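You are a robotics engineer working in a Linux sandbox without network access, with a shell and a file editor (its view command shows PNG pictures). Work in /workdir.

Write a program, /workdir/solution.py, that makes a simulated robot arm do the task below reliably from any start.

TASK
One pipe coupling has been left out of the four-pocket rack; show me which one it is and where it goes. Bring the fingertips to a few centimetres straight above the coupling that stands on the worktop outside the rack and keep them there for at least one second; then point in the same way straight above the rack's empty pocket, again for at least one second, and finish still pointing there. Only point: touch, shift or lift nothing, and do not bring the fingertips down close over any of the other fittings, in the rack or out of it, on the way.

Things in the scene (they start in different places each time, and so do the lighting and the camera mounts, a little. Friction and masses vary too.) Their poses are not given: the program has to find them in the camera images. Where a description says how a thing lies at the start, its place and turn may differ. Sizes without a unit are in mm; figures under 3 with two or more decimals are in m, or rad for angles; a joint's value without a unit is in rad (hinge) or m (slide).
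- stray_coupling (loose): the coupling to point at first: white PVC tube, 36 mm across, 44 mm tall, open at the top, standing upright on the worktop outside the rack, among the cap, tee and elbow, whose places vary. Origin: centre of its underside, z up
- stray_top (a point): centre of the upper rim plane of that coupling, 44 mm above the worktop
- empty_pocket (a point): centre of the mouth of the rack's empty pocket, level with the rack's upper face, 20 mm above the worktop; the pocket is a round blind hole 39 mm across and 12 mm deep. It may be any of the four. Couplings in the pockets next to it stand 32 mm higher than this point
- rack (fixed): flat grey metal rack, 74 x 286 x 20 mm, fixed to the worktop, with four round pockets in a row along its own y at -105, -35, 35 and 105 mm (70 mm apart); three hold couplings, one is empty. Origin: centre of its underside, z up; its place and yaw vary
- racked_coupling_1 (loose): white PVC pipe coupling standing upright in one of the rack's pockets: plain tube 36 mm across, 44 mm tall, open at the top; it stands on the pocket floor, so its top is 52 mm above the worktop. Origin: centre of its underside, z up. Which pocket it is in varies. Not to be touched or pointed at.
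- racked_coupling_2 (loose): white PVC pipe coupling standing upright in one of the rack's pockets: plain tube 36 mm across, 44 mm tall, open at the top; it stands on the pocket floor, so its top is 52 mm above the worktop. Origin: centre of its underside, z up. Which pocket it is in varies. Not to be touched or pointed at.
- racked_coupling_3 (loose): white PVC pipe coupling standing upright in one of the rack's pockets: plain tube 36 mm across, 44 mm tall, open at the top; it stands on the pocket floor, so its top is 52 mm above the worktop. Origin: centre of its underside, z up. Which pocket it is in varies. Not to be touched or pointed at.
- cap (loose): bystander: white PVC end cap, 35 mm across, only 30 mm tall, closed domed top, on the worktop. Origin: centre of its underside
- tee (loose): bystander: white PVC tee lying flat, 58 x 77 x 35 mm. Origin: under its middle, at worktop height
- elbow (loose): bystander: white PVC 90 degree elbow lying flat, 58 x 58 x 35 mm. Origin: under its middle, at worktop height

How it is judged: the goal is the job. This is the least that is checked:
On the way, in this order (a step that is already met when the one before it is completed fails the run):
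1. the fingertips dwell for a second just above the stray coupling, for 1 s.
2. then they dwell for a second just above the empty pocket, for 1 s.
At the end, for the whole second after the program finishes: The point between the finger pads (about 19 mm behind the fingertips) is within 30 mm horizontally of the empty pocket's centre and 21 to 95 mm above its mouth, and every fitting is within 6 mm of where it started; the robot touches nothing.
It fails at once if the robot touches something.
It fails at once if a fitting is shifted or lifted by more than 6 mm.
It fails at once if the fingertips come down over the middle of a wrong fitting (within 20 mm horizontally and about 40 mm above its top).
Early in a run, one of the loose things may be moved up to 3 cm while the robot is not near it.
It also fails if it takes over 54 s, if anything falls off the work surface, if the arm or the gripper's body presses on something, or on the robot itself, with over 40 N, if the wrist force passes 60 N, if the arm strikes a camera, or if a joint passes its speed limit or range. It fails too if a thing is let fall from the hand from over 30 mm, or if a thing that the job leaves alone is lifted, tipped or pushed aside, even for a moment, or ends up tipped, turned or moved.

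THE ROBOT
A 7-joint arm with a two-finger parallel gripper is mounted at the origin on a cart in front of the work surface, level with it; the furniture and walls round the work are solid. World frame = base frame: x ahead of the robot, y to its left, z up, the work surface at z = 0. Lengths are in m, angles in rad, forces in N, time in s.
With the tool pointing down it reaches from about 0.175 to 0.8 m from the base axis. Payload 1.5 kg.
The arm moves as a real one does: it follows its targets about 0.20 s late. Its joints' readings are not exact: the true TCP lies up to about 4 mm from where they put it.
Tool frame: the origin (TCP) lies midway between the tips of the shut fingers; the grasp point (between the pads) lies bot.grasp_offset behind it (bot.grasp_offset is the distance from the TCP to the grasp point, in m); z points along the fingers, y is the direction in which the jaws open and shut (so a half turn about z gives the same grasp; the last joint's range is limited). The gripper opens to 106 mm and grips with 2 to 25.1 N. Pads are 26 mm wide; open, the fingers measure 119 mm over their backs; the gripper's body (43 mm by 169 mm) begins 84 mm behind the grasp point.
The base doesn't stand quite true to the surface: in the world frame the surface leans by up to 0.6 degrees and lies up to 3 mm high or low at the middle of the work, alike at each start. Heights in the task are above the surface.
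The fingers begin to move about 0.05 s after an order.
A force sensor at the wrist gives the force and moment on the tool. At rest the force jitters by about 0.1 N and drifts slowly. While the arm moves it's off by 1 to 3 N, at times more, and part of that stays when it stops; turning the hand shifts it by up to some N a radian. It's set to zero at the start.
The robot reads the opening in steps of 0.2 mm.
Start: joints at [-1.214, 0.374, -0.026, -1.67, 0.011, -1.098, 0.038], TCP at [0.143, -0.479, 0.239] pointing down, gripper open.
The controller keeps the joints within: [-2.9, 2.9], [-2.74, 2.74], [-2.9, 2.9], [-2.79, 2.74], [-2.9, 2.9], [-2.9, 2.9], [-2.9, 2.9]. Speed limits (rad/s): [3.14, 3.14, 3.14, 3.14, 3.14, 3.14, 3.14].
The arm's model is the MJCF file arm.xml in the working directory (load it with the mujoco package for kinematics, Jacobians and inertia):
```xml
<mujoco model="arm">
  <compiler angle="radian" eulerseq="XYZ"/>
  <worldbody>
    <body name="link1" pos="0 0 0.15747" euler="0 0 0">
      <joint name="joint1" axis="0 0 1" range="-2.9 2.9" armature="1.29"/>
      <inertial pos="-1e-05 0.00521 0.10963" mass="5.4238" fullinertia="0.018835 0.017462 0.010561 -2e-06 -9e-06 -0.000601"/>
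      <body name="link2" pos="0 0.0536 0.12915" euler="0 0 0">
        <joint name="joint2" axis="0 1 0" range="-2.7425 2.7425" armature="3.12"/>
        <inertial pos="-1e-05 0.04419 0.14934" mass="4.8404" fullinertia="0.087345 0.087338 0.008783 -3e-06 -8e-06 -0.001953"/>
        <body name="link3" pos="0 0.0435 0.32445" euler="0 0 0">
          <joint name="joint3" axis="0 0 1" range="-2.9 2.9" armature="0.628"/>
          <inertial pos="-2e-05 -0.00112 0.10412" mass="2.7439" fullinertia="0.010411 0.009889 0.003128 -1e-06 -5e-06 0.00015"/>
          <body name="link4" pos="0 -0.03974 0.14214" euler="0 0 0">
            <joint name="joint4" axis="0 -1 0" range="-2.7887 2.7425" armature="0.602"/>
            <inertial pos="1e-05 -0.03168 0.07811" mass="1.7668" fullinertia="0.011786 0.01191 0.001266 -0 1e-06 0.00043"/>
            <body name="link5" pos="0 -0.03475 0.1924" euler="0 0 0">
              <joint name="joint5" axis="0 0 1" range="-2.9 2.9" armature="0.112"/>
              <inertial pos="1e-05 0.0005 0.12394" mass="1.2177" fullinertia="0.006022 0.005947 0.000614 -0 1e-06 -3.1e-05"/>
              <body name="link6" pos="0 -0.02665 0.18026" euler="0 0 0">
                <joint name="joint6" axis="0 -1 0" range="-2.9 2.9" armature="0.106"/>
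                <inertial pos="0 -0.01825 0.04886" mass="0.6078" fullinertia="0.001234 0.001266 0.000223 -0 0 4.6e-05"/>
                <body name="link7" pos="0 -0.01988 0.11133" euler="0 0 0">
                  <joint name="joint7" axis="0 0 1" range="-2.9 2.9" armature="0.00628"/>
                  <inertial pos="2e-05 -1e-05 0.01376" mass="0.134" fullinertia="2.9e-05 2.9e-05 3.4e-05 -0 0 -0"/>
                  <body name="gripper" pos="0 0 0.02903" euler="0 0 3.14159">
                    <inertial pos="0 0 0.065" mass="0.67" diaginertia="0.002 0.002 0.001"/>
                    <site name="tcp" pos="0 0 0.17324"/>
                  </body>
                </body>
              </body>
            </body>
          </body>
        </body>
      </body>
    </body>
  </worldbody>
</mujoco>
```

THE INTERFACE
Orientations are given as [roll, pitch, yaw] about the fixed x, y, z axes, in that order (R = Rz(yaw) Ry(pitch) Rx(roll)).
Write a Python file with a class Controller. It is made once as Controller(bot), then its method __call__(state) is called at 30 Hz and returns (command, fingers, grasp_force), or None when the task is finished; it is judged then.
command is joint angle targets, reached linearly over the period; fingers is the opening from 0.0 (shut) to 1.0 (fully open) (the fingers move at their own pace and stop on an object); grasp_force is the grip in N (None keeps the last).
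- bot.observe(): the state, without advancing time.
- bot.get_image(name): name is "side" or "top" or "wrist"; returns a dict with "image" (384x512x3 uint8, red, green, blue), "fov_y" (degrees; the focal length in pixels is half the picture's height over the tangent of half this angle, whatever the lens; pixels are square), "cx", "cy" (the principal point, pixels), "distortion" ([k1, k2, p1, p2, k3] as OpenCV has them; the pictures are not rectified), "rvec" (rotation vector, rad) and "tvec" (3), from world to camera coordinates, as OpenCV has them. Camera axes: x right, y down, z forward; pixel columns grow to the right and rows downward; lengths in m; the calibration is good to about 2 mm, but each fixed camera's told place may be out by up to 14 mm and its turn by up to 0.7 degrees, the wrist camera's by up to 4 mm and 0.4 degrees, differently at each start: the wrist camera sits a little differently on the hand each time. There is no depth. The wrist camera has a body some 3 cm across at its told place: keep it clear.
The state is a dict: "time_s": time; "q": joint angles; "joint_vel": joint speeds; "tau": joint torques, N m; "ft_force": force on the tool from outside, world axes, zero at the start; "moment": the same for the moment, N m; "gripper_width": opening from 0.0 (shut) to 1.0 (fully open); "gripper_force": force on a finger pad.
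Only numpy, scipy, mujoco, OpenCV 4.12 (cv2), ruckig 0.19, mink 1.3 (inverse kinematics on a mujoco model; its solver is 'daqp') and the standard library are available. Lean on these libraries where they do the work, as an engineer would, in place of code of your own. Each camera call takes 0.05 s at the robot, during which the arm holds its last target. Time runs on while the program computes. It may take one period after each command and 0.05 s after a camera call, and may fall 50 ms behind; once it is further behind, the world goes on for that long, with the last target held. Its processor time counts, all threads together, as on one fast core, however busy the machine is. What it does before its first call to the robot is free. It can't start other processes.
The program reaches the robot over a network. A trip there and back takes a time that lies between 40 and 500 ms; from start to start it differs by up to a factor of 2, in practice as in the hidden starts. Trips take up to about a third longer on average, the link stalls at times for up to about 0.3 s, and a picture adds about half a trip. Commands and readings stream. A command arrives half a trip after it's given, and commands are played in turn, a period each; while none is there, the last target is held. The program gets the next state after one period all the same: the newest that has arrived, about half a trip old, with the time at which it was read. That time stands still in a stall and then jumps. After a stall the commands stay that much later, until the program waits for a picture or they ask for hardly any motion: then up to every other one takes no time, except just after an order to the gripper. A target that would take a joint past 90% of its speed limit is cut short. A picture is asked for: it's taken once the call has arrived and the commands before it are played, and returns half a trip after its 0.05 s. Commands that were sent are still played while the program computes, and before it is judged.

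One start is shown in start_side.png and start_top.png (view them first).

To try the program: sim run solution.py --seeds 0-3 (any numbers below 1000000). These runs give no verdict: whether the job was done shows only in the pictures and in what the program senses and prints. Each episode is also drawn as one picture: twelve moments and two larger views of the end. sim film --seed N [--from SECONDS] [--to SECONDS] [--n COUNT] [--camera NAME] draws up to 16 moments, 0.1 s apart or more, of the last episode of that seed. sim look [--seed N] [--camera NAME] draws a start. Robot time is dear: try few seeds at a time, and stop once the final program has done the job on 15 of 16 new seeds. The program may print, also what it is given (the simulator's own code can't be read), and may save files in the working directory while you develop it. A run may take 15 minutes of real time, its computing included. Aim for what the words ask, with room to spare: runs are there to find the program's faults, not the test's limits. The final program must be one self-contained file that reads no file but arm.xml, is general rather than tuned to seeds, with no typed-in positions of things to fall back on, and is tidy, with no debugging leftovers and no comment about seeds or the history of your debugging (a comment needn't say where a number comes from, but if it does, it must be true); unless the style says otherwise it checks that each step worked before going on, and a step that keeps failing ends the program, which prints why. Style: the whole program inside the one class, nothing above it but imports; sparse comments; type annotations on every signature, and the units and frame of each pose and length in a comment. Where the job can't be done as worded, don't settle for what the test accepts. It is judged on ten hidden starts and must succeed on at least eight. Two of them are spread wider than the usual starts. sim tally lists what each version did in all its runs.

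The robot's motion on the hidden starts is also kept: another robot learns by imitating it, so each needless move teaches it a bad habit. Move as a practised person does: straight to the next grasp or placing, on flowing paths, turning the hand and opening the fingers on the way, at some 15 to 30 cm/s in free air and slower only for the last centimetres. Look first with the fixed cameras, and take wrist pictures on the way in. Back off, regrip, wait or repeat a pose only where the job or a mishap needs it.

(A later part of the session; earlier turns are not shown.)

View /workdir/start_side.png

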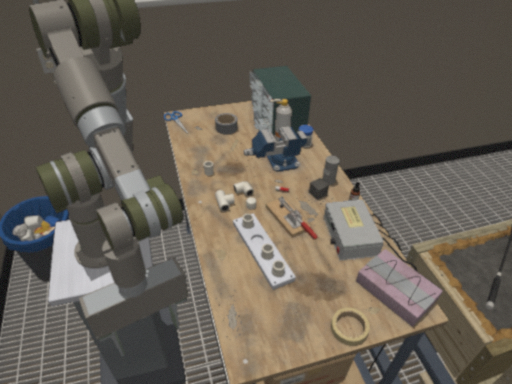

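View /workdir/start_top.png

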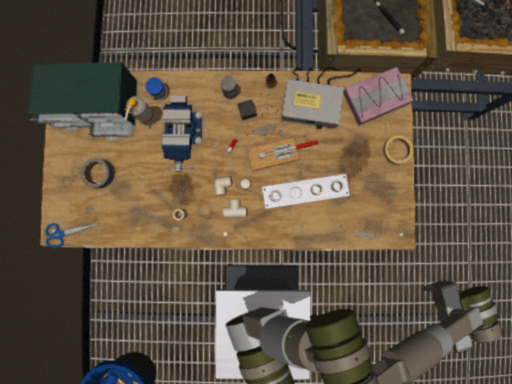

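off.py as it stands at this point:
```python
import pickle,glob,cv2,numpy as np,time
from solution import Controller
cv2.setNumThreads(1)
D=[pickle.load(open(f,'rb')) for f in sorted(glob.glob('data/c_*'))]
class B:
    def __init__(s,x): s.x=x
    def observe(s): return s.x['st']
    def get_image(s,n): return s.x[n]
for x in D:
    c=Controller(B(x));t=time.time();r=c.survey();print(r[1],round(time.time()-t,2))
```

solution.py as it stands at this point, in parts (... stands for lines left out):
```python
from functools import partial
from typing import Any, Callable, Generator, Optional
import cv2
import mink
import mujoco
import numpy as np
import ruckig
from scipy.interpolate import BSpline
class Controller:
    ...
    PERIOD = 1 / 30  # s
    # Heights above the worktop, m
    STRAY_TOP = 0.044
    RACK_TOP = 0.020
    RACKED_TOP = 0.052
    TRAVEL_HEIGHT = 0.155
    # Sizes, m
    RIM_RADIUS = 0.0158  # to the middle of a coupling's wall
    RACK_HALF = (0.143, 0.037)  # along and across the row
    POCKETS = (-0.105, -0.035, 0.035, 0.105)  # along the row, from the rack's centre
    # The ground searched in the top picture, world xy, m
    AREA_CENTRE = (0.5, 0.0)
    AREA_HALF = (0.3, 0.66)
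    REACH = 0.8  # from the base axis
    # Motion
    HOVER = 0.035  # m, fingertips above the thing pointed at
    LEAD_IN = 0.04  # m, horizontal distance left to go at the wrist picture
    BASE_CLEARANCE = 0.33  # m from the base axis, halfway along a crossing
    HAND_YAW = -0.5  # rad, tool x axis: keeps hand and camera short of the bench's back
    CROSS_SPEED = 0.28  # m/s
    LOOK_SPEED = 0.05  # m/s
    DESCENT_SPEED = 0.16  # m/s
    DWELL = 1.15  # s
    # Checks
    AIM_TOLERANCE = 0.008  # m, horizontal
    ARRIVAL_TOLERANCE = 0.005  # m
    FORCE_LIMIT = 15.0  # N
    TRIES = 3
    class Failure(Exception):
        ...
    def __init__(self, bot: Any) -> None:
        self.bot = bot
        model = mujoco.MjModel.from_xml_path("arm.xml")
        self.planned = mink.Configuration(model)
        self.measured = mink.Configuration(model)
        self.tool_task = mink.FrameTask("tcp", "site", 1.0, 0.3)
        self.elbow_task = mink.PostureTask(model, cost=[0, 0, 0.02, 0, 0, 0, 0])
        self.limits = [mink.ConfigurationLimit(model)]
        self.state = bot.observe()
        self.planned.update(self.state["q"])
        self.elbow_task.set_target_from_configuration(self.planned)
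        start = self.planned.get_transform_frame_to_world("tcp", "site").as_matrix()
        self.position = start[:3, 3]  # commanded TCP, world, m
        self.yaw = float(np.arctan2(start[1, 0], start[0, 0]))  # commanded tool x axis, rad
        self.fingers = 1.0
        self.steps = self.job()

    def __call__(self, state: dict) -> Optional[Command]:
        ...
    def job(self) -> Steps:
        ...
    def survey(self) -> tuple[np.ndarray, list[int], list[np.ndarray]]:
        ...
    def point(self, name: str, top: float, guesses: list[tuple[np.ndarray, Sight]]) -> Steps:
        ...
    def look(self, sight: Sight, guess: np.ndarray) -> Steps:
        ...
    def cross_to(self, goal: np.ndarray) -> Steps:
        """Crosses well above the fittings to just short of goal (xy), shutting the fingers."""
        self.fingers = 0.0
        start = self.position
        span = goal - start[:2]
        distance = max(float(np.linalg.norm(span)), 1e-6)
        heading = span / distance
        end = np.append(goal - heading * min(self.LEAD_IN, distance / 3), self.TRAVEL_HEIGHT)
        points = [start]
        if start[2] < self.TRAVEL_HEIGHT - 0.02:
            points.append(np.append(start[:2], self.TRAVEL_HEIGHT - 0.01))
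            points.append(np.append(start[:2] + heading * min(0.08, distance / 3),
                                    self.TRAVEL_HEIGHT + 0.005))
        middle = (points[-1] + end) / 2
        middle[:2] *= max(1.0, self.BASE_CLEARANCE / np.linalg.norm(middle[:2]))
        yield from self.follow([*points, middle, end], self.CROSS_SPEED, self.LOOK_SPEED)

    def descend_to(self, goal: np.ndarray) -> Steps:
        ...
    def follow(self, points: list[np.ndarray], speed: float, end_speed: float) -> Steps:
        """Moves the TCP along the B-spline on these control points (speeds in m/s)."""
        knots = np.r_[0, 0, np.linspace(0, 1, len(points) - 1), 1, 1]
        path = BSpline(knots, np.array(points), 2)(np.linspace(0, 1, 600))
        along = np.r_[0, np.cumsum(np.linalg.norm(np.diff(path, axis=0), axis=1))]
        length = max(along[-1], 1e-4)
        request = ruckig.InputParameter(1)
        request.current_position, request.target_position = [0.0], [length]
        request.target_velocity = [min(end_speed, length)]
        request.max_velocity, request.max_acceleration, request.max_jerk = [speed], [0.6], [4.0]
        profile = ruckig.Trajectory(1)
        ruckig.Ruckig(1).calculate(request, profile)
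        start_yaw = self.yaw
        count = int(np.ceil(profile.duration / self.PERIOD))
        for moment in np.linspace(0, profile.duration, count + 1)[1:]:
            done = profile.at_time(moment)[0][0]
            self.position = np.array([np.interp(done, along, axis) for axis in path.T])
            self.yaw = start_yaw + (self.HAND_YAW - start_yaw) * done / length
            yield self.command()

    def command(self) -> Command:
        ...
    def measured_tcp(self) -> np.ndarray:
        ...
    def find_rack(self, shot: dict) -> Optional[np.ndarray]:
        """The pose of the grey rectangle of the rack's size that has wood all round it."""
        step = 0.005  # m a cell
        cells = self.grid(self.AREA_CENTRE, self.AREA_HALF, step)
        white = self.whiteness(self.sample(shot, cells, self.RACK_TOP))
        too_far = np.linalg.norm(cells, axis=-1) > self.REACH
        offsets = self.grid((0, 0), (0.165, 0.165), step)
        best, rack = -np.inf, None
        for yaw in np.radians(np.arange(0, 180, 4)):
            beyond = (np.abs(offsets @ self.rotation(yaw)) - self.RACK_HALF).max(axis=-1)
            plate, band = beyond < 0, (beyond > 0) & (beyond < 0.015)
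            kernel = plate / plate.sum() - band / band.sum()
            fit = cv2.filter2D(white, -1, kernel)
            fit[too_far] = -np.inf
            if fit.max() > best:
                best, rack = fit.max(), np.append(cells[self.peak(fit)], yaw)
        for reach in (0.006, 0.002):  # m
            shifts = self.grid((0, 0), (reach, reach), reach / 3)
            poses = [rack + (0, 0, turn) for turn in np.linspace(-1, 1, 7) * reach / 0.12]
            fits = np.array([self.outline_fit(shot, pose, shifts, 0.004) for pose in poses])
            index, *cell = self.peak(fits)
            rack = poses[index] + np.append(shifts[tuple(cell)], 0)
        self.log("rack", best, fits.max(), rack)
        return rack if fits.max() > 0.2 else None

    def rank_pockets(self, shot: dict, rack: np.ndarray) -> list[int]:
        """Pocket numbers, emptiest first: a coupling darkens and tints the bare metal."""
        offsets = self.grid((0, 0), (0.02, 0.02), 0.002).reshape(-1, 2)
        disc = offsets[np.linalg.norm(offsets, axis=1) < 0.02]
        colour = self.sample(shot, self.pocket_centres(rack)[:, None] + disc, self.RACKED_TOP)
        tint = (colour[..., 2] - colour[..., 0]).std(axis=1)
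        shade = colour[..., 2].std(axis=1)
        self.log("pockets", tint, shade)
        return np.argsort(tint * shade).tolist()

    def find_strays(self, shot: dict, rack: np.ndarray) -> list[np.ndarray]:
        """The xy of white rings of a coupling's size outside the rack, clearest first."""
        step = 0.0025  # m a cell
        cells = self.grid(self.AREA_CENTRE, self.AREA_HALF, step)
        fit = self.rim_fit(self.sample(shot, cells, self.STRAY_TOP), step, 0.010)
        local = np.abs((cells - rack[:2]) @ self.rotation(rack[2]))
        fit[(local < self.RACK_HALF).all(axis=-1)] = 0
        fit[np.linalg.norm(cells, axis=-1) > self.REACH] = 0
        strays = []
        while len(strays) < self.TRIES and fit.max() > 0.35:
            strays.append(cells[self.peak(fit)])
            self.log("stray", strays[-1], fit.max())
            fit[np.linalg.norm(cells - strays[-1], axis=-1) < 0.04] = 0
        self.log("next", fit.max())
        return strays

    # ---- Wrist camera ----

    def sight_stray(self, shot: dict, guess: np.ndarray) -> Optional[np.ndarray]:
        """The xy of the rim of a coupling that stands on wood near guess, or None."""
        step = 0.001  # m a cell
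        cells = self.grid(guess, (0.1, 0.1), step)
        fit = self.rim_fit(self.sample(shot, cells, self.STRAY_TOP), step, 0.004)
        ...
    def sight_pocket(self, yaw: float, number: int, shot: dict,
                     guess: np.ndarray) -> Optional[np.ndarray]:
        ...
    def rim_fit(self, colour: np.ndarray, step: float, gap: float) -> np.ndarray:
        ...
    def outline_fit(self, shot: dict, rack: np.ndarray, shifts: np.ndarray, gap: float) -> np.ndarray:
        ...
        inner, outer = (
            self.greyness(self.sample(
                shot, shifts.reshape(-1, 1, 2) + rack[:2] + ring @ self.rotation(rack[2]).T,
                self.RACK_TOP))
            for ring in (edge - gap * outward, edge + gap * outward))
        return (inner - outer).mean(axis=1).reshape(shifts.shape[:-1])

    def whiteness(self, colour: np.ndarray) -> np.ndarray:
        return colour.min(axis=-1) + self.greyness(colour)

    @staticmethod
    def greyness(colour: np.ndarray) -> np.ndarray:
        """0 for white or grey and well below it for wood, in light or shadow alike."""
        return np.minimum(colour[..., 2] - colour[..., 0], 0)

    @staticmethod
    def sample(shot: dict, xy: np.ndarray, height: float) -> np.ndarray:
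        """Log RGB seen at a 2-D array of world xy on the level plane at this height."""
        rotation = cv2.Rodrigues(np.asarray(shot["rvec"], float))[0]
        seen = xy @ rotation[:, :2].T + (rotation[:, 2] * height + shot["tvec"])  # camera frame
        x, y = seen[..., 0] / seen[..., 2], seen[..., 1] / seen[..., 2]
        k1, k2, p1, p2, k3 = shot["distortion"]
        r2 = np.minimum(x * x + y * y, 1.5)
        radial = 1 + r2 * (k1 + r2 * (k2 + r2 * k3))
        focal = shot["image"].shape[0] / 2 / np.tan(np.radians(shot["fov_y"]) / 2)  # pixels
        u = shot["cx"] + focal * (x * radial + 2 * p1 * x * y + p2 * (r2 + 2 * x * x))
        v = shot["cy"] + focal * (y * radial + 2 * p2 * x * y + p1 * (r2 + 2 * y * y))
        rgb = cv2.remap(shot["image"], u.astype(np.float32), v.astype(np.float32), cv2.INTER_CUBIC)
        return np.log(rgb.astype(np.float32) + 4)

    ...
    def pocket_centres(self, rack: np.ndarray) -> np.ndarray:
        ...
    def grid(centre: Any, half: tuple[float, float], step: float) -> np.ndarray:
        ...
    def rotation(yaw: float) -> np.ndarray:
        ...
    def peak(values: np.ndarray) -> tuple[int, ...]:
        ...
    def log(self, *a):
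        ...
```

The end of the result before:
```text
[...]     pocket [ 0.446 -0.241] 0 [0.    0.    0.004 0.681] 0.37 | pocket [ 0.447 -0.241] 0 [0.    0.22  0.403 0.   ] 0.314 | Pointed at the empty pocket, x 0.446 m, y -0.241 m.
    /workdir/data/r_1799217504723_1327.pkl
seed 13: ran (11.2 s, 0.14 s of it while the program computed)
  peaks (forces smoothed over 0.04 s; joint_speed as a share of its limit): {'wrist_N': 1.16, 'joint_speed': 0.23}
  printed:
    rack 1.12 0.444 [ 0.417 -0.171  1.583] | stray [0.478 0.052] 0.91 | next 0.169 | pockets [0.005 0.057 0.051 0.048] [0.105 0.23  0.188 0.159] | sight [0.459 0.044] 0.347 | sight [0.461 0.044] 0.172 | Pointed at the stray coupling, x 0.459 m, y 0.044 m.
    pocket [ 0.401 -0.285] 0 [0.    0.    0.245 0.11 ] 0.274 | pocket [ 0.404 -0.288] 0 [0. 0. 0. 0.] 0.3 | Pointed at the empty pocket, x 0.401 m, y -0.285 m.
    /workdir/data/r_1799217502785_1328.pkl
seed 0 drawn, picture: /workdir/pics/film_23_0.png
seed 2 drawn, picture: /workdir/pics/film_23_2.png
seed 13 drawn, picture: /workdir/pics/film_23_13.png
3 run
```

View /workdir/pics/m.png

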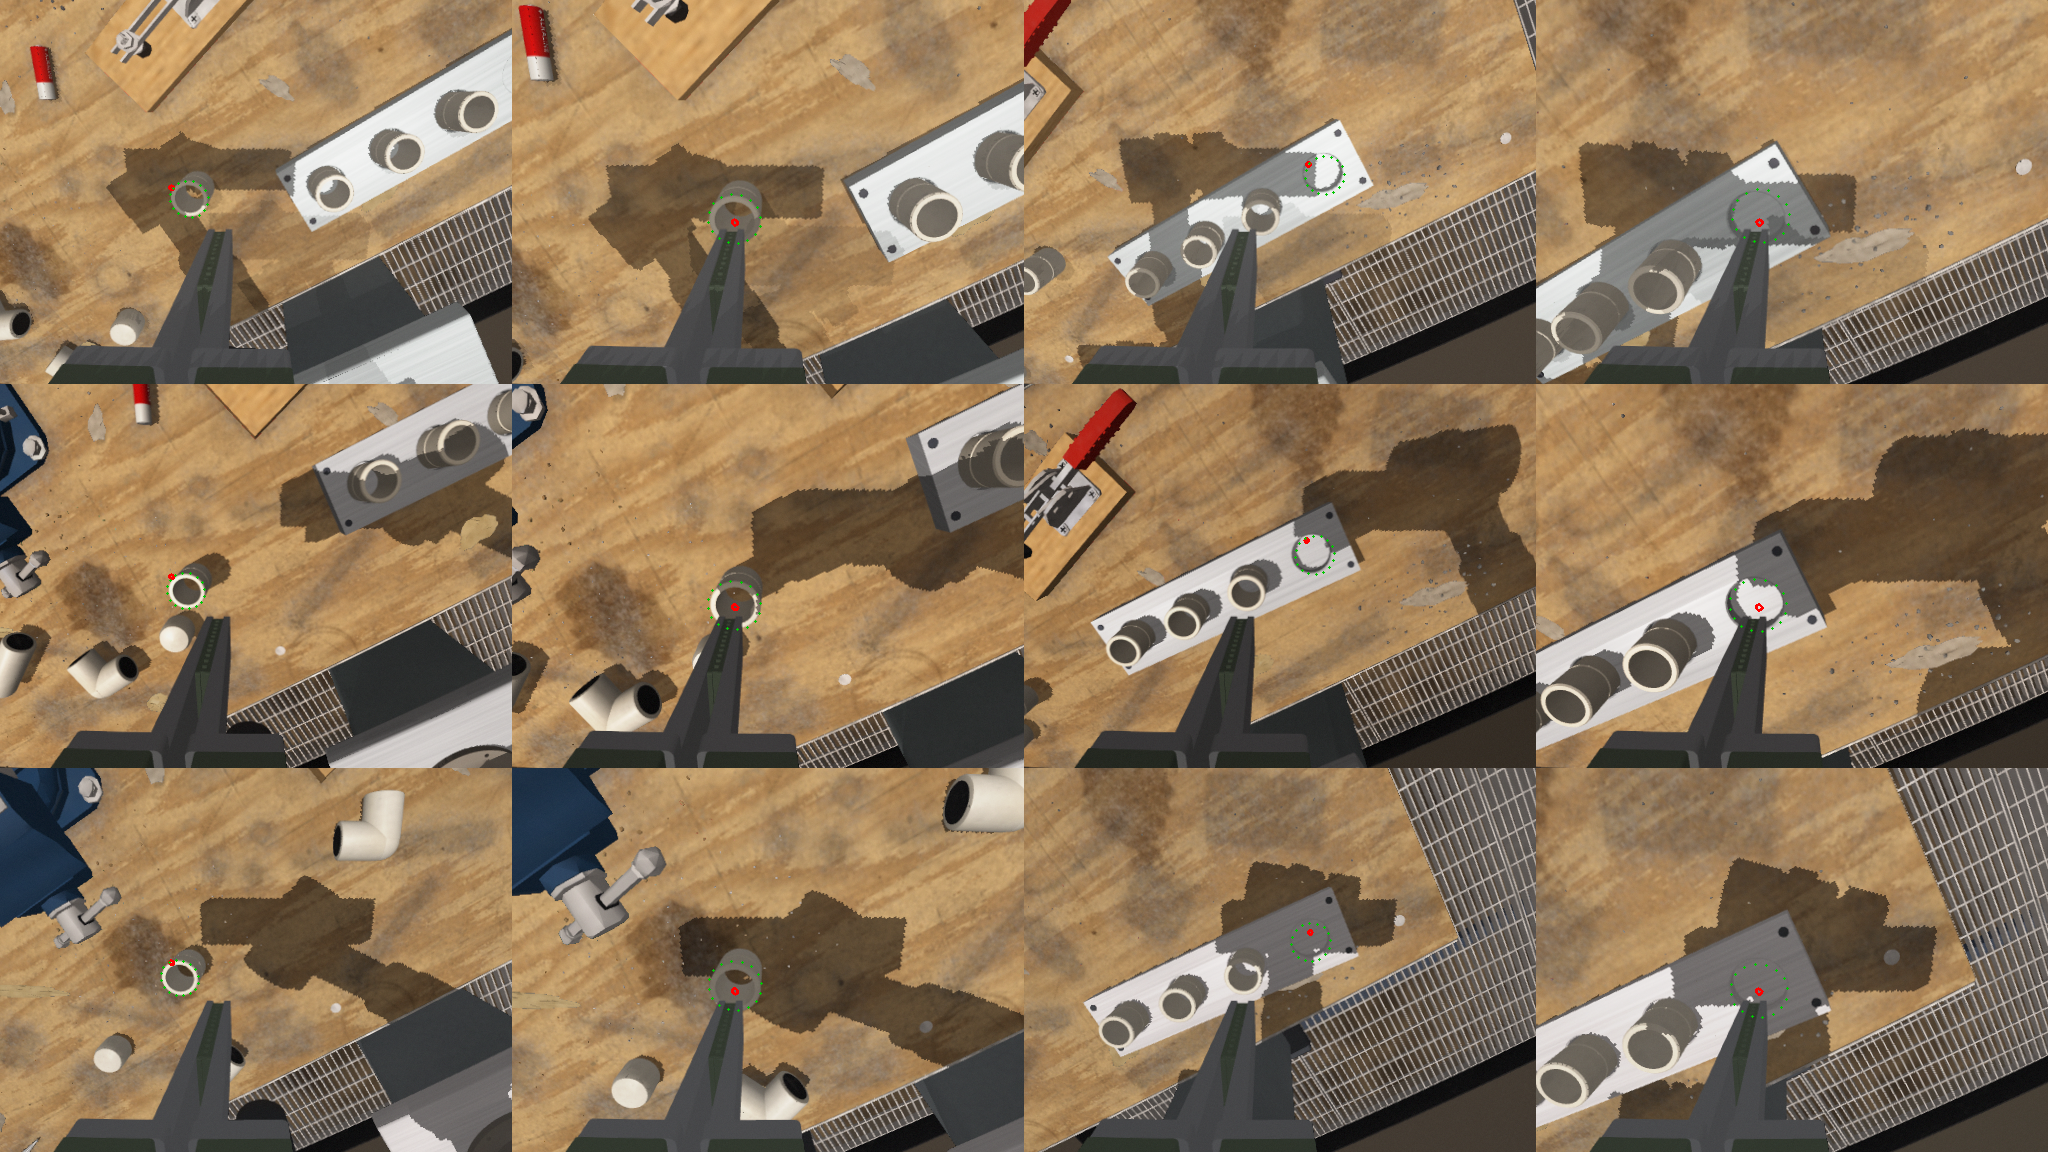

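```bash
cd /workdir; cat > ch.py <<'E'
import pickle,glob,cv2,numpy as np,sys
rows=[]
for f in sorted(glob.glob('data/r_*'))[-3:]:
    R=pickle.load(open(f,'rb'));row=[]
    for c in R['calls'][:4]:
        L=np.log(c[1]['image'].astype('f4')+4);row.append(np.clip((L[...,2]-L[...,0]+0.9)*240,0,255).astype('u1'))
    rows.append(np.hstack(row))
cv2.imwrite('pics/m.png',np.vstack(rows))
np.set_printoptions(precision=3,suppress=True,linewidth=150)
t=R['tr'];v=np.r_[0,np.linalg.norm(np.diff(t[:,1:4],axis=0),axis=1)/np.maximum(np.diff(t[:,0]),1e-3)]
print(np.c_[t[:,:9],v][::4]);print(t[::40,9:]);print([(s[0],s[1]) for s in R['shots']])
E
python ch.py
```

View /workdir/pics/m.png

View /workdir/pics/film_23_0.png

```text
[[ 0.     0.144 -0.479  0.238  0.144 -0.479  0.238  0.     1.     0.   ]
 [ 0.458  0.144 -0.479  0.238  0.145 -0.476  0.238  0.12   1.     0.001]
 [ 0.592  0.144 -0.479  0.238  0.15  -0.465  0.237  0.385  0.854  0.001]
 [ 0.725  0.145 -0.478  0.239  0.16  -0.444  0.234  1.272  0.583  0.029]
 [ 0.858  0.148 -0.469  0.237  0.174 -0.414  0.231  1.552  0.303  0.095]
 [ 0.992  0.156 -0.452  0.235  0.189 -0.381  0.226  0.706  0.046  0.169]
 [ 1.125  0.169 -0.427  0.233  0.204 -0.347  0.222  0.691  0.005  0.234]
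 [ 1.258  0.183 -0.396  0.229  0.22  -0.314  0.218  1.004  0.005  0.267]
 [ 1.383  0.198 -0.365  0.226  0.235 -0.28   0.214  1.964  0.005  0.275]
 [ 1.517  0.213 -0.333  0.222  0.251 -0.247  0.21   1.499  0.005  0.265]
 [ 1.658  0.229 -0.298  0.218  0.266 -0.213  0.206  1.222  0.005  0.274]
 [ 1.783  0.243 -0.267  0.214  0.282 -0.18   0.202  2.584  0.005  0.277]
 [ 1.925  0.26  -0.232  0.21   0.297 -0.146  0.198  1.474  0.005  0.278]
 [ 2.058  0.275 -0.198  0.206  0.313 -0.113  0.194  0.419  0.005  0.278]
 [ 2.192  0.291 -0.165  0.202  0.328 -0.079  0.19   1.286  0.005  0.277]
 [ 2.317  0.305 -0.134  0.199  0.343 -0.046  0.186  3.218  0.005  0.277]
 [ 2.45   0.32  -0.1    0.195  0.359 -0.012  0.182  1.099  0.005  0.278]
 [ 2.583  0.335 -0.067  0.19   0.374  0.021  0.178  1.082  0.005  0.279]
 [ 2.725  0.351 -0.031  0.186  0.39   0.055  0.174  2.486  0.005  0.279]
 [ 2.85   0.365  0.     0.182  0.405  0.088  0.17   1.685  0.005  0.278]
 [ 2.983  0.381  0.033  0.178  0.421  0.122  0.166  1.779  0.005  0.278]
 [ 3.117  0.397  0.067  0.174  0.436  0.155  0.162  0.825  0.005  0.278]
 [ 3.25   0.412  0.101  0.17   0.448  0.181  0.158  0.8    0.005  0.279]
 [ 3.392  0.428  0.136  0.165  0.456  0.198  0.156  1.529  0.005  0.272]
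 [ 3.525  0.441  0.166  0.161  0.46   0.207  0.155  1.236  0.005  0.228]
 [ 3.883  0.459  0.206  0.155  0.461  0.209  0.155  0.235  0.005  0.039]
 [ 4.017  0.46   0.208  0.155  0.461  0.216  0.152  0.735  0.005  0.012]
 [ 4.142  0.461  0.208  0.155  0.461  0.229  0.141  0.818  0.005  0.007]
 [ 4.275  0.461  0.212  0.153  0.461  0.24   0.124  1.06   0.005  0.054]
 [ 4.417  0.461  0.223  0.146  0.461  0.245  0.103  1.63   0.005  0.112]
 [ 4.542  0.461  0.234  0.132  0.461  0.247  0.087  1.209  0.005  0.145]
 [ 4.675  0.462  0.242  0.115  0.461  0.247  0.08   1.27   0.005  0.15 ]
 [ 4.817  0.461  0.246  0.095  0.46   0.247  0.079  0.831  0.005  0.124]
 [ 4.95   0.46   0.247  0.084  0.46   0.247  0.079  0.362  0.005  0.058]
 [ 5.3    0.461  0.247  0.08   0.46   0.247  0.079  0.337  0.005  0.002]
 [ 5.442  0.461  0.247  0.079  0.46   0.247  0.079  0.609  0.005  0.002]
 [ 5.575  0.461  0.247  0.079  0.46   0.247  0.079  0.442  0.005  0.002]
 [ 5.708  0.461  0.247  0.079  0.46   0.247  0.079  0.422  0.005  0.   ]
 [ 5.833  0.461  0.247  0.079  0.46   0.247  0.079  0.406  0.005  0.   ]
 [ 5.967  0.461  0.247  0.079  0.46   0.247  0.079  0.436  0.005  0.001]
 [ 6.108  0.461  0.247  0.079  0.46   0.247  0.079  0.464  0.005  0.001]
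 [ 6.233  0.461  0.247  0.079  0.46   0.247  0.081  0.51   0.005  0.   ]
 [ 6.375  0.461  0.247  0.079  0.46   0.247  0.09   0.349  0.005  0.001]
 [ 6.5    0.46   0.247  0.079  0.46   0.244  0.111  0.682  0.005  0.007]
 [ 6.633  0.458  0.246  0.084  0.458  0.232  0.139  1.021  0.005  0.071]
 [ 6.775  0.459  0.246  0.101  0.454  0.199  0.154  1.124  0.005  0.149]
 [ 6.908  0.459  0.238  0.125  0.449  0.163  0.157  2.227  0.005  0.211]
 [ 7.033  0.458  0.218  0.146  0.444  0.126  0.158  1.83   0.005  0.252]
 [ 7.167  0.454  0.185  0.155  0.44   0.089  0.159  3.404  0.005  0.273]
 [ 7.308  0.449  0.146  0.159  0.435  0.052  0.159  0.784  0.005  0.278]
 [ 7.433  0.444  0.112  0.161  0.43   0.015  0.158  1.886  0.005  0.278]
 [ 7.575  0.439  0.072  0.161  0.425 -0.022  0.158  1.651  0.005  0.281]
 [ 7.708  0.435  0.036  0.161  0.42  -0.058  0.158  1.693  0.005  0.28 ]
 [ 7.842  0.43  -0.001  0.161  0.415 -0.095  0.157  0.765  0.005  0.279]
 [ 7.975  0.425 -0.038  0.16   0.41  -0.132  0.157  1.484  0.005  0.279]
 [ 8.1    0.42  -0.073  0.16   0.405 -0.169  0.157  0.877  0.005  0.281]
 [ 8.242  0.414 -0.112  0.16   0.4   -0.206  0.156  0.719  0.005  0.278]
 [ 8.375  0.409 -0.149  0.159  0.396 -0.243  0.156  1.965  0.005  0.278]
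 [ 8.508  0.404 -0.186  0.159  0.391 -0.279  0.156  2.433  0.005  0.279]
 [ 8.642  0.399 -0.222  0.158  0.387 -0.308  0.155  2.862  0.005  0.279]
 [ 8.767  0.395 -0.257  0.158  0.384 -0.327  0.155  1.848  0.005  0.272]
 [ 8.9    0.39  -0.29   0.157  0.383 -0.337  0.155  1.424  0.005  0.229]
 [ 9.267  0.383 -0.335  0.156  0.383 -0.339  0.155  0.429  0.005  0.042]
 [ 9.392  0.383 -0.337  0.155  0.38  -0.345  0.151  0.698  0.005  0.01 ]
 [ 9.533  0.383 -0.338  0.155  0.376 -0.356  0.139  0.236  0.005  0.007]
 [ 9.658  0.382 -0.341  0.153  0.372 -0.365  0.121  0.821  0.005  0.046]
 [ 9.8    0.379 -0.349  0.147  0.369 -0.37   0.101  0.942  0.005  0.099]
 [ 9.925  0.376 -0.358  0.135  0.368 -0.373  0.08   1.058  0.005  0.14 ]
 [10.067  0.372 -0.366  0.115  0.368 -0.374  0.063  1.406  0.005  0.157]
 [10.192  0.37  -0.371  0.096  0.368 -0.374  0.056  1.763  0.005  0.155]
 [10.325  0.368 -0.373  0.077  0.368 -0.374  0.055  0.7    0.005  0.141]
 [10.458  0.368 -0.374  0.063  0.368 -0.374  0.055  0.996  0.005  0.08 ]
 [10.825  0.368 -0.374  0.056  0.368 -0.374  0.055  0.522  0.005  0.003]
 [10.958  0.368 -0.374  0.055  0.368 -0.374  0.055  0.256  0.005  0.002]
 [11.083  0.368 -0.374  0.055  0.368 -0.374  0.055  0.392  0.005  0.001]
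 [11.217  0.368 -0.374  0.055  0.368 -0.374  0.055  0.643  0.005  0.001]
 [11.35   0.368 -0.374  0.055  0.368 -0.374  0.055  0.523  0.005  0.001]
 [11.483  0.368 -0.374  0.055  0.368 -0.374  0.055  0.466  0.005  0.001]
 [11.625  0.368 -0.374  0.055  0.368 -0.374  0.055  0.53   0.005  0.001]]
[[-1.214  0.374 -0.025 -1.67   0.013 -1.099  0.038]
 [-0.83   0.157 -0.026 -2.032  0.005 -0.949  0.217]
 [ 0.173  0.231 -0.026 -2.075  0.007 -0.833  0.839]
 [ 0.534  0.532 -0.025 -1.751  0.017 -0.858  1.   ]
 [ 0.556  0.623 -0.025 -1.774  0.022 -0.745  1.019]
 [ 0.318  0.391 -0.026 -1.895  0.014 -0.851  0.785]
 [-0.505  0.417 -0.026 -1.862  0.013 -0.859 -0.038]
 [-0.729  0.63  -0.025 -1.768  0.022 -0.744 -0.265]]
[('top', 0.1667), ('wrist', 3.8167), ('wrist', 5.2083), ('wrist', 9.2), ('wrist', 10.75)]
```

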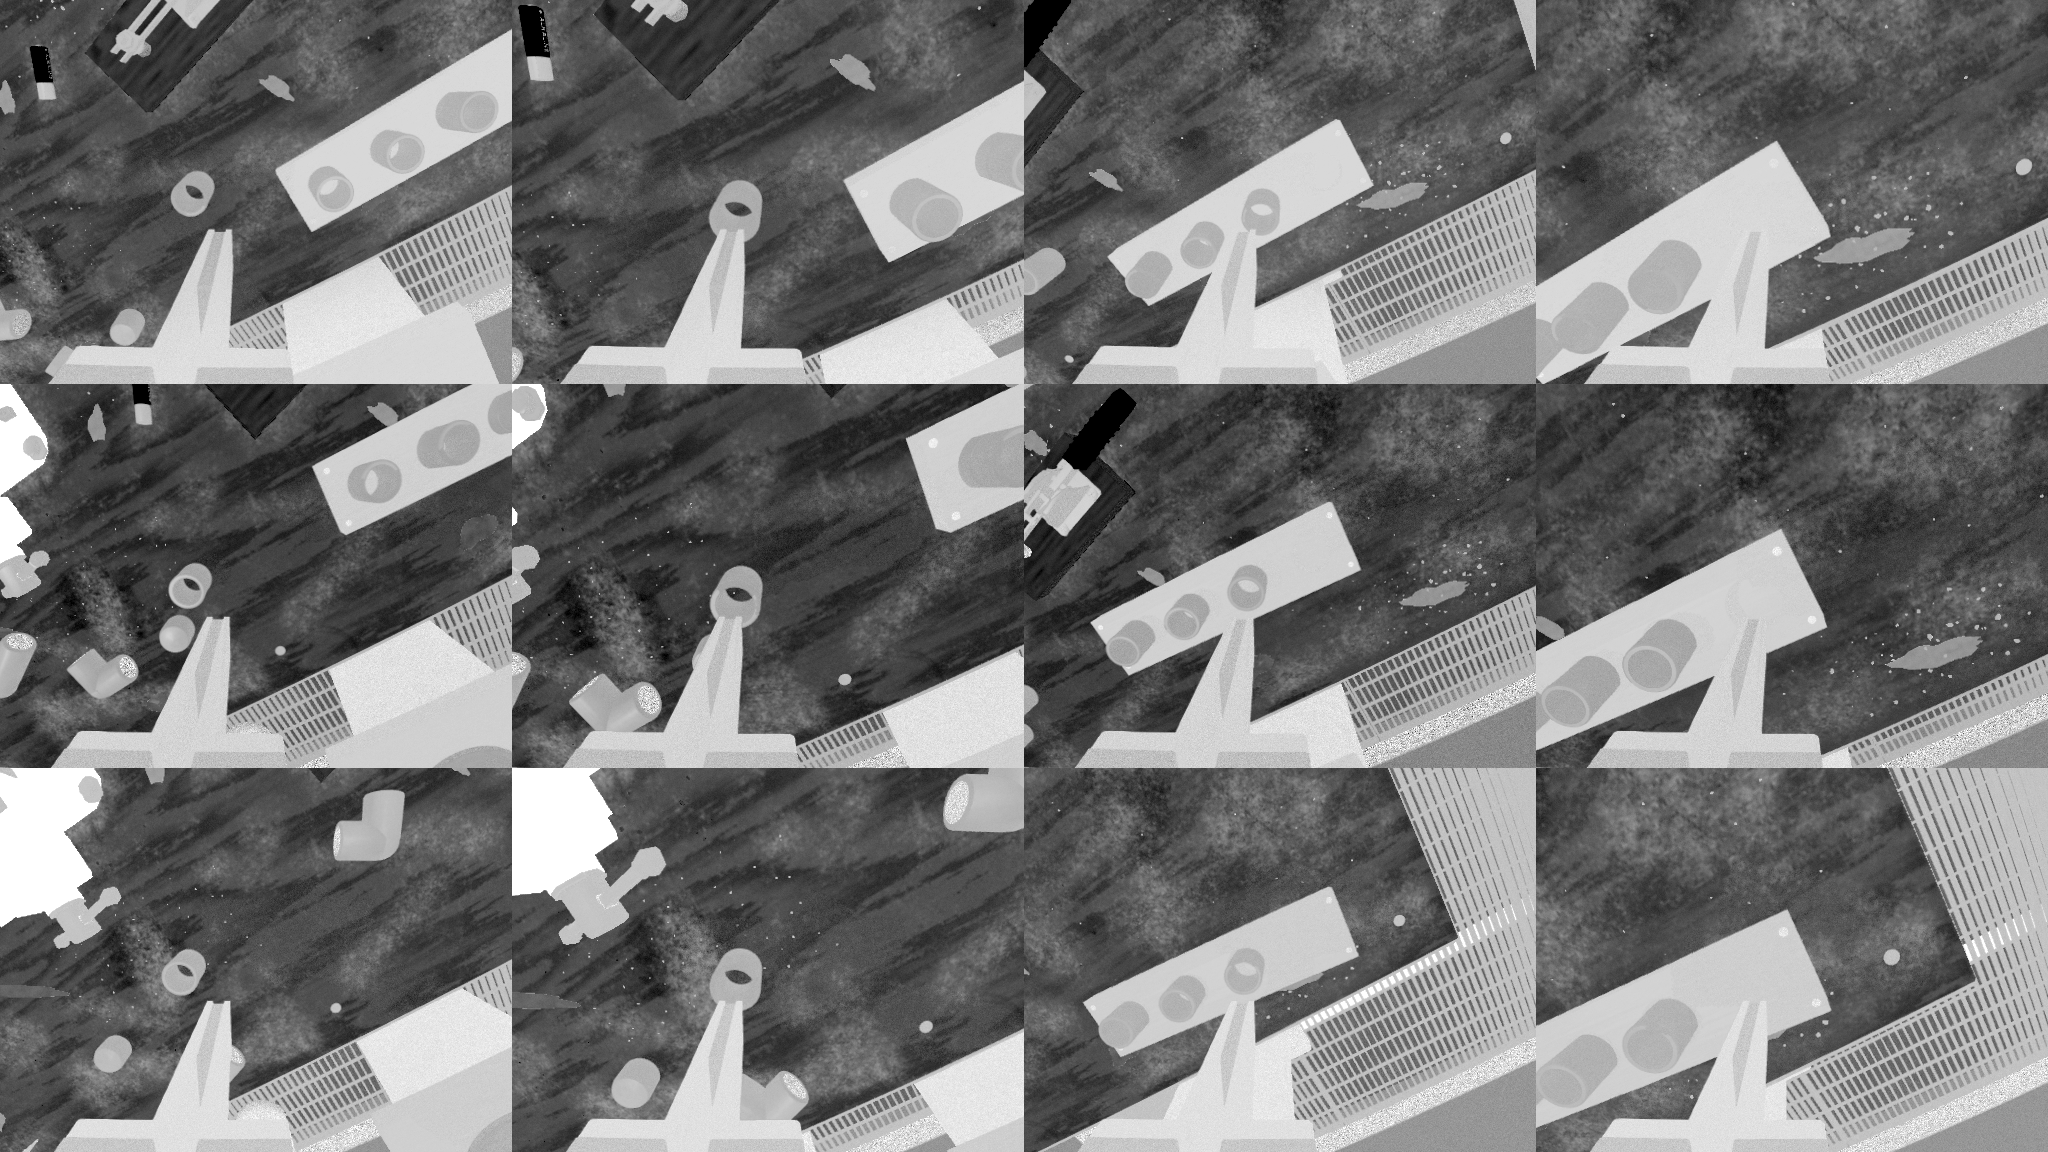

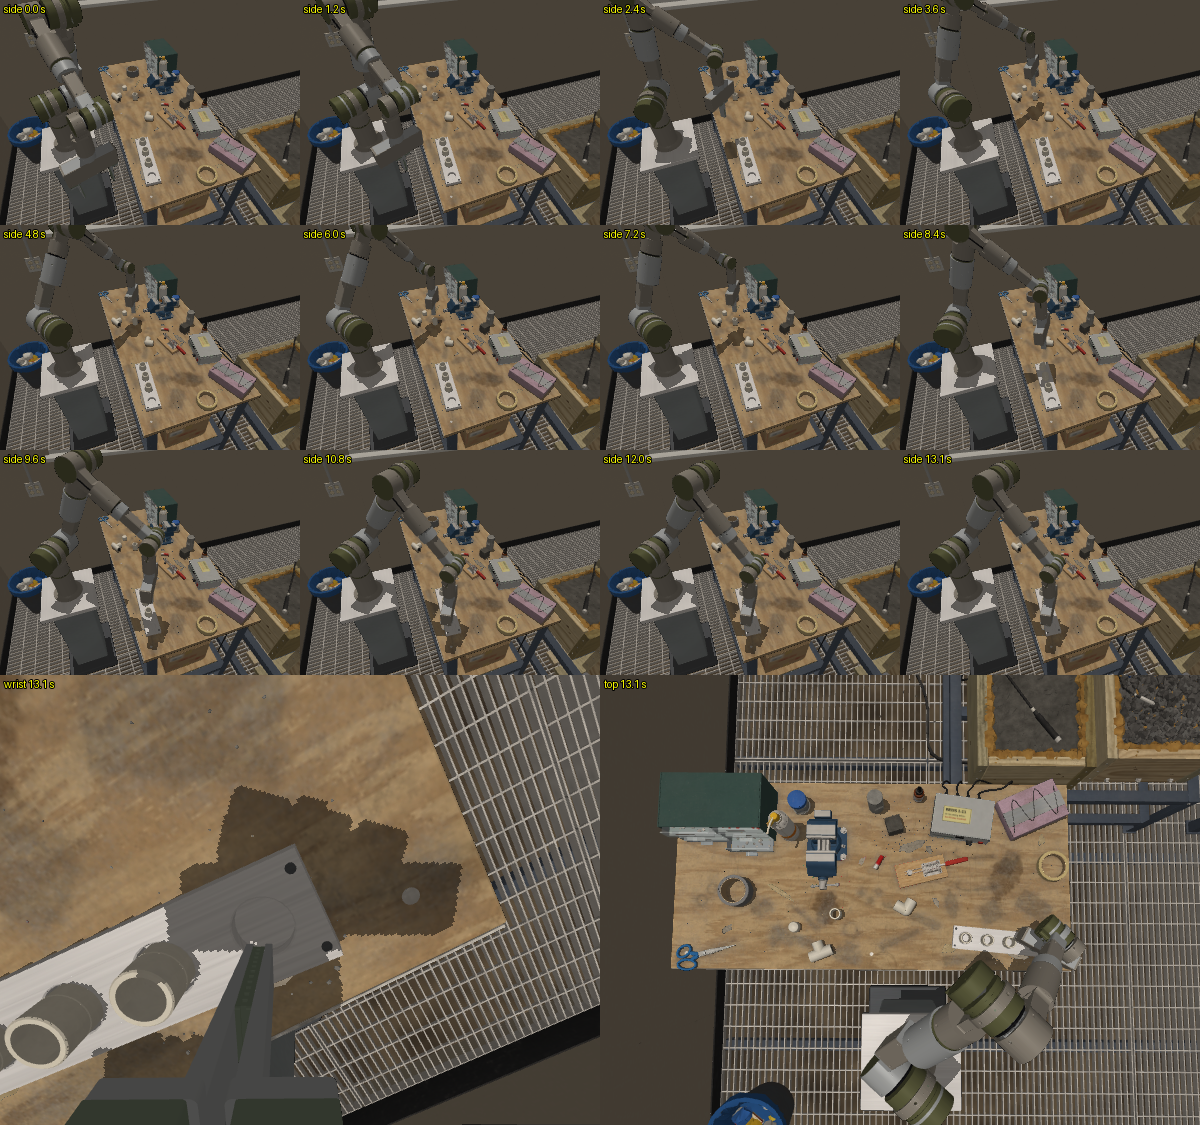

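```bash
cd /workdir; python - <<'E'
s=open('solution.py').read()
a=s.index("        for reach in (0.006, 0.002):"); b=s.index("    def rank_pockets")
s=s[:a]+"        return self.fit_rack(shot, rack)\n\n"+s[b:]
a=s.index("    # ---- Wrist camera ----"); b=s.index("    def whiteness")
s=s[:a]+'''    def rim_fit(self, white: np.ndarray, step: float) -> np.ndarray:
        """For each cell (step m wide) of a plan view, how much whiter a rim round it is
        than what lies inside and outside that rim."""
        radii = (np.array([-0.01, 0, 0.01]) + (self.RADIUS + self.BORE_RADIUS) / 2) / step
        ridges = []
        for dx, dy in self.circle(16):
            inner, rim, outer = (
                cv2.warpAffine(white, np.array([[1, 0, r * dx], [0, 1, r * dy]]),
                               white.shape[::-1], borderMode=cv2.BORDER_REPLICATE)
                for r in radii)
            ridges.append(rim - np.maximum(inner, outer))
        # The weaker part of the ring decides, so that mere arcs score low.
        return np.sort(np.stack(ridges, axis=-1))[..., 2:11].mean(axis=-1)

    # ---- Wrist camera ----

    def sight_stray(self, shot: dict, guess: np.ndarray) -> Optional[np.ndarray]:
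        """The xy of a coupling that stands on the wood near guess, or None."""
        # The wide search allows for the top camera's error and for the coupling being moved.
        for reach, step, gap in ((0.075, 0.003, 0.003), (0.003, 0.0005, 0.0015)):  # m
            places = self.grid(guess, (reach, reach), step).reshape(-1, 2)
            fit = self.tube_fit(shot, places, gap)
            self.log("sight", places[fit.argmax()], fit.max(), fit[np.linalg.norm(places - places[fit.argmax()], axis=1) > 0.02].max(initial=0))
            if fit.max() < self.MIN_CONTRAST:
                return None
            guess = places[fit.argmax()]
        return guess

    def sight_pocket(self, yaw: float, number: int, shot: dict,
                     guess: np.ndarray) -> Optional[np.ndarray]:
        """The xy of this pocket near guess; None if the rack is not there or the pocket is full."""
        rack = np.append(guess - self.POCKETS[number] * self.rotation(yaw)[:, 0], yaw)
        shifts = self.grid((0, 0), (0.048, 0.048), 0.003).reshape(-1, 2)
        rack[:2] += shifts[self.outline_fit(shot, rack, shifts, 0.004).argmax()]
        rack = self.fit_rack(shot, rack)
        if rack is None:
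            return None
        # PVC is creamier than the metal round the pocket.
        pocket = self.pocket_centres(rack)[number]
        rings = pocket + np.multiply.outer([0.008, 0.014, 0.032], self.circle(32))
        tint = self.blueness(self.sample(shot, rings, self.RACK_TOP))
        self.log("pocket", pocket, np.array([(lambda t: np.median(t[2]) - np.median(t[:2]))(self.blueness(self.sample(shot, rings - pocket + p, self.RACK_TOP))) for p in self.pocket_centres(rack)]))
        return pocket if np.median(tint[2]) - np.median(tint[:2]) < 0.06 else None

    # ---- Outlines, by colour so that shadows do not matter ----

    def tube_fit(self, shot: dict, places: np.ndarray, gap: float) -> np.ndarray:
        """For an upright coupling at each xy: how much greyer it is gap (m) inside its
        silhouette than outside, with a bonus for wood showing through its bore."""
        normals = self.circle(24)
        rims = places[:, None] + self.RADIUS * normals
        inner, outer = self.across_edge(shot, rims, normals, self.STRAY_TOP, gap)
        feet = self.foot(shot, places, self.STRAY_TOP)
        through = self.greyness(self.sample(shot, (places + feet)[:, None] / 2, self.STRAY_TOP))
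        open_view = np.linalg.norm(places - feet, axis=1) < 1.7 * self.BORE_RADIUS
        bore = np.maximum(np.median(inner, axis=1) - through[:, 0], 0) * open_view
        return (inner - outer).mean(axis=1) * (1 + bore)

    def fit_rack(self, shot: dict, rack: np.ndarray) -> Optional[np.ndarray]:
        """Refines a rough rack pose on the rack's outline; None if no such outline is there."""
        for reach, gap in ((0.006, 0.004), (0.002, 0.002)):  # m
            shifts = self.grid((0, 0), (reach, reach), reach / 3).reshape(-1, 2)
            turns = np.linspace(-1, 1, 7) * reach / self.RACK_HALF[0]
            fit = np.array([self.outline_fit(shot, rack + (0, 0, t), shifts, gap) for t in turns])
            turn, shift = self.peak(fit)
            rack = rack + np.append(shifts[shift], turns[turn])
        contrast = self.outline_fit(shot, rack, np.zeros((1, 2)), 0.004)[0]
        self.log("rack", rack, contrast)
        return rack if contrast > self.MIN_CONTRAST else None

    def outline_fit(self, shot: dict, rack: np.ndarray, shifts: np.ndarray, gap: float) -> np.ndarray:
        """For each xy shift of the rack: how much greyer it is gap (m) inside its silhouette
        than outside."""
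        sides = [(u, v) for u in np.linspace(-0.9, 0.9, 14) for v in (-1, 1)]
        ends = [(u, v) for u in (-1, 1) for v in np.linspace(-0.7, 0.7, 8)]
        outline, to_world = np.array(sides + ends), self.rotation(rack[2]).T
        edges = shifts[:, None] + rack[:2] + (outline * self.RACK_HALF) @ to_world
        inner, outer = self.across_edge(shot, edges, np.trunc(outline) @ to_world, self.RACK_TOP, gap)
        return (inner - outer).mean(axis=1)

    def across_edge(self, shot: dict, edges: np.ndarray, normals: np.ndarray, height: float,
                    gap: float) -> tuple[np.ndarray, np.ndarray]:
        """Greyness gap (m) inside and outside the silhouette of an upright wall, given the
        xy of its top edge and its outward normals."""
        feet = self.foot(shot, edges, height)
        faces_camera = ((feet - edges) * normals).sum(axis=-1, keepdims=True) > 0
        silhouette = np.where(faces_camera, feet, edges)
        return (self.greyness(self.sample(shot, silhouette - gap * normals, height)),
                self.greyness(self.sample(shot, silhouette + gap * normals, height)))

    @staticmethod
    def foot(shot: dict, xy: np.ndarray, height: float) -> np.ndarray:
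        """Where the line of sight to xy on the worktop crosses the level plane at this height."""
        camera = -cv2.Rodrigues(np.asarray(shot["rvec"], float))[0].T @ shot["tvec"]
        return xy + (camera[:2] - xy) * height / camera[2]

    # ---- Colour ----

'''+s[b:]
s=s.replace('''    @staticmethod
    def greyness(colour: np.ndarray) -> np.ndarray:''','''    def greyness(self, colour: np.ndarray) -> np.ndarray:''')
s=s.replace('''        return np.minimum(colour[..., 2] - colour[..., 0], 0)
''','''        return np.minimum(self.blueness(colour), 0)

    @staticmethod
    def blueness(colour: np.ndarray) -> np.ndarray:
        return colour[..., 2] - colour[..., 0]
''')
s=s.replace("tint = (colour[..., 2] - colour[..., 0]).std","tint = self.blueness(colour).std")
s=s.replace("self.rim_fit(self.sample(shot, cells, self.STRAY_TOP), step, 0.010)","self.rim_fit(self.whiteness(self.sample(shot, cells, self.STRAY_TOP)), step)")
s=s.replace("    RIM_RADIUS = 0.0158  # to the middle of a coupling's wall\n","    RADIUS = 0.018  # of a coupling\n    BORE_RADIUS = 0.0136\n")
s=s.replace("    TRIES = 3\n","    MIN_CONTRAST = 0.12  # of an outline against the wood, in log(blue / red)\n    TRIES = 3\n")
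s=s.replace('''    @staticmethod
    def rotation''','''    @staticmethod
    def circle(count: int) -> np.ndarray:
        angles = np.arange(count) * 2 * np.pi / count
        return np.column_stack([np.cos(angles), np.sin(angles)])

    @staticmethod
    def rotation''')
s=s.replace('''        rgb = cv2.remap(shot["image"], u.astype(np.float32), v.astype(np.float32), cv2.INTER_CUBIC)''','''        rgb = cv2.remap(shot["image"], u.astype(np.float32), v.astype(np.float32),
                        cv2.INTER_CUBIC, borderMode=cv2.BORDER_REPLICATE)''')
# motion
s=s.replace("LOOK_SPEED = 0.05  # m/s","LOOK_SPEED = 0.10  # m/s, into and out of the wrist picture")
s=s.replace("LEAD_IN = 0.04 ","LEAD_IN = 0.03 ")
s=s.replace("self.follow([*points, middle, end], self.CROSS_SPEED, self.LOOK_SPEED)","self.follow([*points, middle, end], self.CROSS_SPEED, self.LOOK_SPEED)")
s=s.replace('''        request.target_velocity = [min(end_speed, length)]
''','''        request.current_velocity = [min(self.speed, 2 * length)]
        request.target_velocity = [min(end_speed, 2 * length)]
''')
s=s.replace('''        start_yaw = self.yaw
''','''        start_yaw, self.speed = self.yaw, end_speed
''')
s=s.replace('''        self.fingers = 1.0
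''','''        self.speed = 0.0  # m/s, at the end of the last path
        self.fingers = 1.0
''')
open('solution.py','w').write(s)
E
cat > off2.py <<'E'
import pickle,glob,cv2,numpy as np,time,sys
from solution import Controller
cv2.setNumThreads(1)
x=pickle.load(open(sorted(glob.glob('data/c_*'))[0],'rb'))
class B:
    def observe(s): return x['st']
c=Controller(B())
for f in sorted(glob.glob('data/r_*')):
    for k in pickle.load(open(f,'rb'))['calls']:
        t=time.time()
        r=c.sight_stray(k[1],k[2]) if k[0]=='s' else c.sight_pocket(k[4],k[5],k[1],k[2])
        print(None if r is None else np.round((r-k[3])*1000,1),round(time.time()-t,3))
E
python off2.py; python off.py | cut -c1-200
```

```text
sight [0.459 0.044] 0.615 0.117 | sight [0.46  0.044] 0.598 0.0 | [0.5 0. ] 0.034
sight [0.462 0.044] 0.489 0.24 | sight [0.46  0.044] 0.492 0.0 | [-1.   0.5] 0.028
rack [ 0.401 -0.179  1.602] 0.446 | pocket [ 0.405 -0.284] [0.    0.142 0.151 0.17 ] | [4. 1.] 0.035
rack [ 0.4   -0.179  1.597] 0.358 | pocket [ 0.403 -0.284] [0.    0.149 0.164 0.071] | [-0.9  4. ] 0.038
sight [0.459 0.17 ] 0.718 0.215 | sight [0.458 0.168] 0.704 0.0 | [-0.5 -0.5] 0.024
sight [0.458 0.168] 0.631 0.259 | sight [0.459 0.168] 0.55 0.0 | [-0.5 -0.5] 0.025
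rack [ 0.454 -0.135  1.527] 0.531 | pocket [ 0.449 -0.24 ] [0.004 0.151 0.171 0.174] | [3.3 1.6] 0.032
rack [ 0.454 -0.132  1.522] 0.405 | pocket [ 0.449 -0.237] [0.001 0.165 0.171 0.176] | [2.5 3.9] 0.037
sight [0.459 0.248] 0.616 0.139 | sight [0.46  0.246] 0.559 0.0 | [ 0.  -0.5] 0.027
sight [0.46  0.247] 0.489 0.238 | sight [0.461 0.246] 0.487 0.0 | [-2.   1.5] 0.025
rack [ 0.38 -0.27  1.5 ] 0.422 | pocket [ 0.372 -0.375] [0.001 0.109 0.121 0.111] | [ 4.6 -0.6] 0.034
rack [ 0.379 -0.271  1.495] 0.346 | pocket [ 0.371 -0.376] [0.008 0.122 0.127 0.101] | [ 3.1 -1.9] 0.039
rack [ 0.388 -0.274  1.471] 0.433 | stray [0.478 0.245] 1.181 | next 0.202 | pockets [0.008 0.044 0.044 0.046] [0.08  0.208 0.181 0.151] | [0, 3, 2, 1] 0.36
rack [ 0.544 -0.228  1.894] 0.569 | stray [0.498 0.145] 0.898 | next 0.206 | pockets [0.054 0.056 0.059 0.008] [0.315 0.31  0.288 0.114] | [3, 0, 2, 1] 0.31
rack [ 0.469 -0.138  1.508] 0.48 | stray [0.478 0.173] 0.866 | next 0.226 | pockets [0.005 0.06  0.059 0.056] [0.058 0.178 0.196 0.195] | [0, 1, 3, 2] 0.32
rack [ 0.409 -0.161  1.731] 0.446 | stray [0.422 0.168] 0.873 | next 0.204 | pockets [0.055 0.005 0.046 0.042] [0.246 0.066 0.132 0.105] | [1, 3, 2, 0] 0.33
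rack [ 0.517 -0.198  1.652] 0.505 | stray [0.482 0.335] 0.919 | next 0.221 | pockets [0.01  0.039 0.032 0.026] [0.123 0.251 0.205 0.177] | [0, 3, 2, 1] 0.33
rack [ 0.509 -0.248  1.592] 0.634 | stray [0.335 0.255] 0.989 | next 0.287 | pockets [0.079 0.074 0.011 0.046] [0.43  0.395 0.105 0.266] | [2, 3, 1, 0] 0.31
rack [ 0.466 -0.149  1.499] 0.61 | stray [0.388 0.148] 0.956 | next 0.259 | pockets [0.034 0.033 0.032 0.009] [0.258 0.216 0.177 0.044] | [3, 2, 1, 0] 0.31
rack [ 0.481 -0.243  1.578] 0.568 | stray [0.51  0.072] 1.057 | next 0.254 | pockets [0.047 0.004 0.027 0.022] [0.408 0.123 0.273 0.221] | [1, 3, 2, 0] 0.31
rack [ 0.521 -0.241  1.834] 0.579 | stray [0.425 0.385] 1.09 | next 0.191 | pockets [0.094 0.012 0.059 0.047] [0.371 0.075 0.252 0.196] | [1, 3, 2, 0] 0.32
rack [ 0.542 -0.206  1.815] 0.551 | stray [ 0.458 -0.012] 0.943 | next 0.249 | pockets [0.016 0.048 0.045 0.038] [0.154 0.353 0.306 0.267] | [0, 3, 2, 1] 0.3
rack [ 0.495 -0.175  1.536] 0.558 | stray [0.355 0.338] 0.664 | next 0.186 | pockets [0.07  0.013 0.065 0.063] [0.289 0.096 0.226 0.195] | [1, 3, 2, 0] 0.32
rack [ 0.339 -0.329  1.485] 0.463 | stray [0.438 0.22 ] 1.068 | next 0.227 | pockets [0.045 0.046 0.045 0.006] [0.266 0.237 0.221 0.132] | [3, 2, 1, 0] 0.33
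rack [ 0.456 -0.118  1.55 ] 0.528 | stray [0.428 0.358] 0.734 | next 0.186 | pockets [0.024 0.02  0.003 0.014] [0.256 0.207 0.052 0.126] | [2, 3, 1, 0] 0.31
rack [ 0.516 -0.199  1.871] 0.525 | stray [0.43  0.382] 0.718 | next 0.209 | pockets [0.074 0.004 0.07  0.069] [0.322 0.123 0.251 0.234] | [1, 3, 2, 0] 0.32
rack [ 0.417 -0.171  1.596] 0.445 | stray [0.478 0.052] 0.91 | next 0.169 | pockets [0.005 0.057 0.051 0.048] [0.104 0.232 0.188 0.155] | [0, 3, 2, 1] 0.29
rack [ 0.421 -0.237  1.494] 0.521 | stray [0.348 0.438] 0.903 | next 0.198 | pockets [0.064 0.018 0.047 0.041] [0.322 0.122 0.242 0.189] | [1, 3, 2, 0] 0.33
rack [ 0.449 -0.224  1.634] 0.548 | stray [0.425 0.088] 0.961 | next 0.253 | pockets [0.065 0.064 0.055 0.011] [0.325 0.313 0.272 0.085] | [3, 2, 1, 0] 0.32
rack [ 0.482 -0.169  1.624] 0.516 | stray [0.478 0.118] 1.027 | next 0.316 | pockets [0.044 0.039 0.005 0.027] [0.335 0.288 0.088 0.213] | [2, 3, 1, 0] 0.31
rack [ 0.459 -0.135  1.508] 0.57 | stray [0.41  0.135] 0.883 | next 0.282 | pockets [0.064 0.006 0.058 0.056] [0.219 0.063 0.162 0.144] | [1, 3, 2, 0] 0.32
rack [ 0.492 -0.238  1.503] 0.549 | stray [ 0.525 -0.035] 0.927 | next 0.246 | pockets [0.058 0.007 0.056 0.05 ] [0.386 0.118 0.303 0.246] | [1, 3, 2, 0] 0.32
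```

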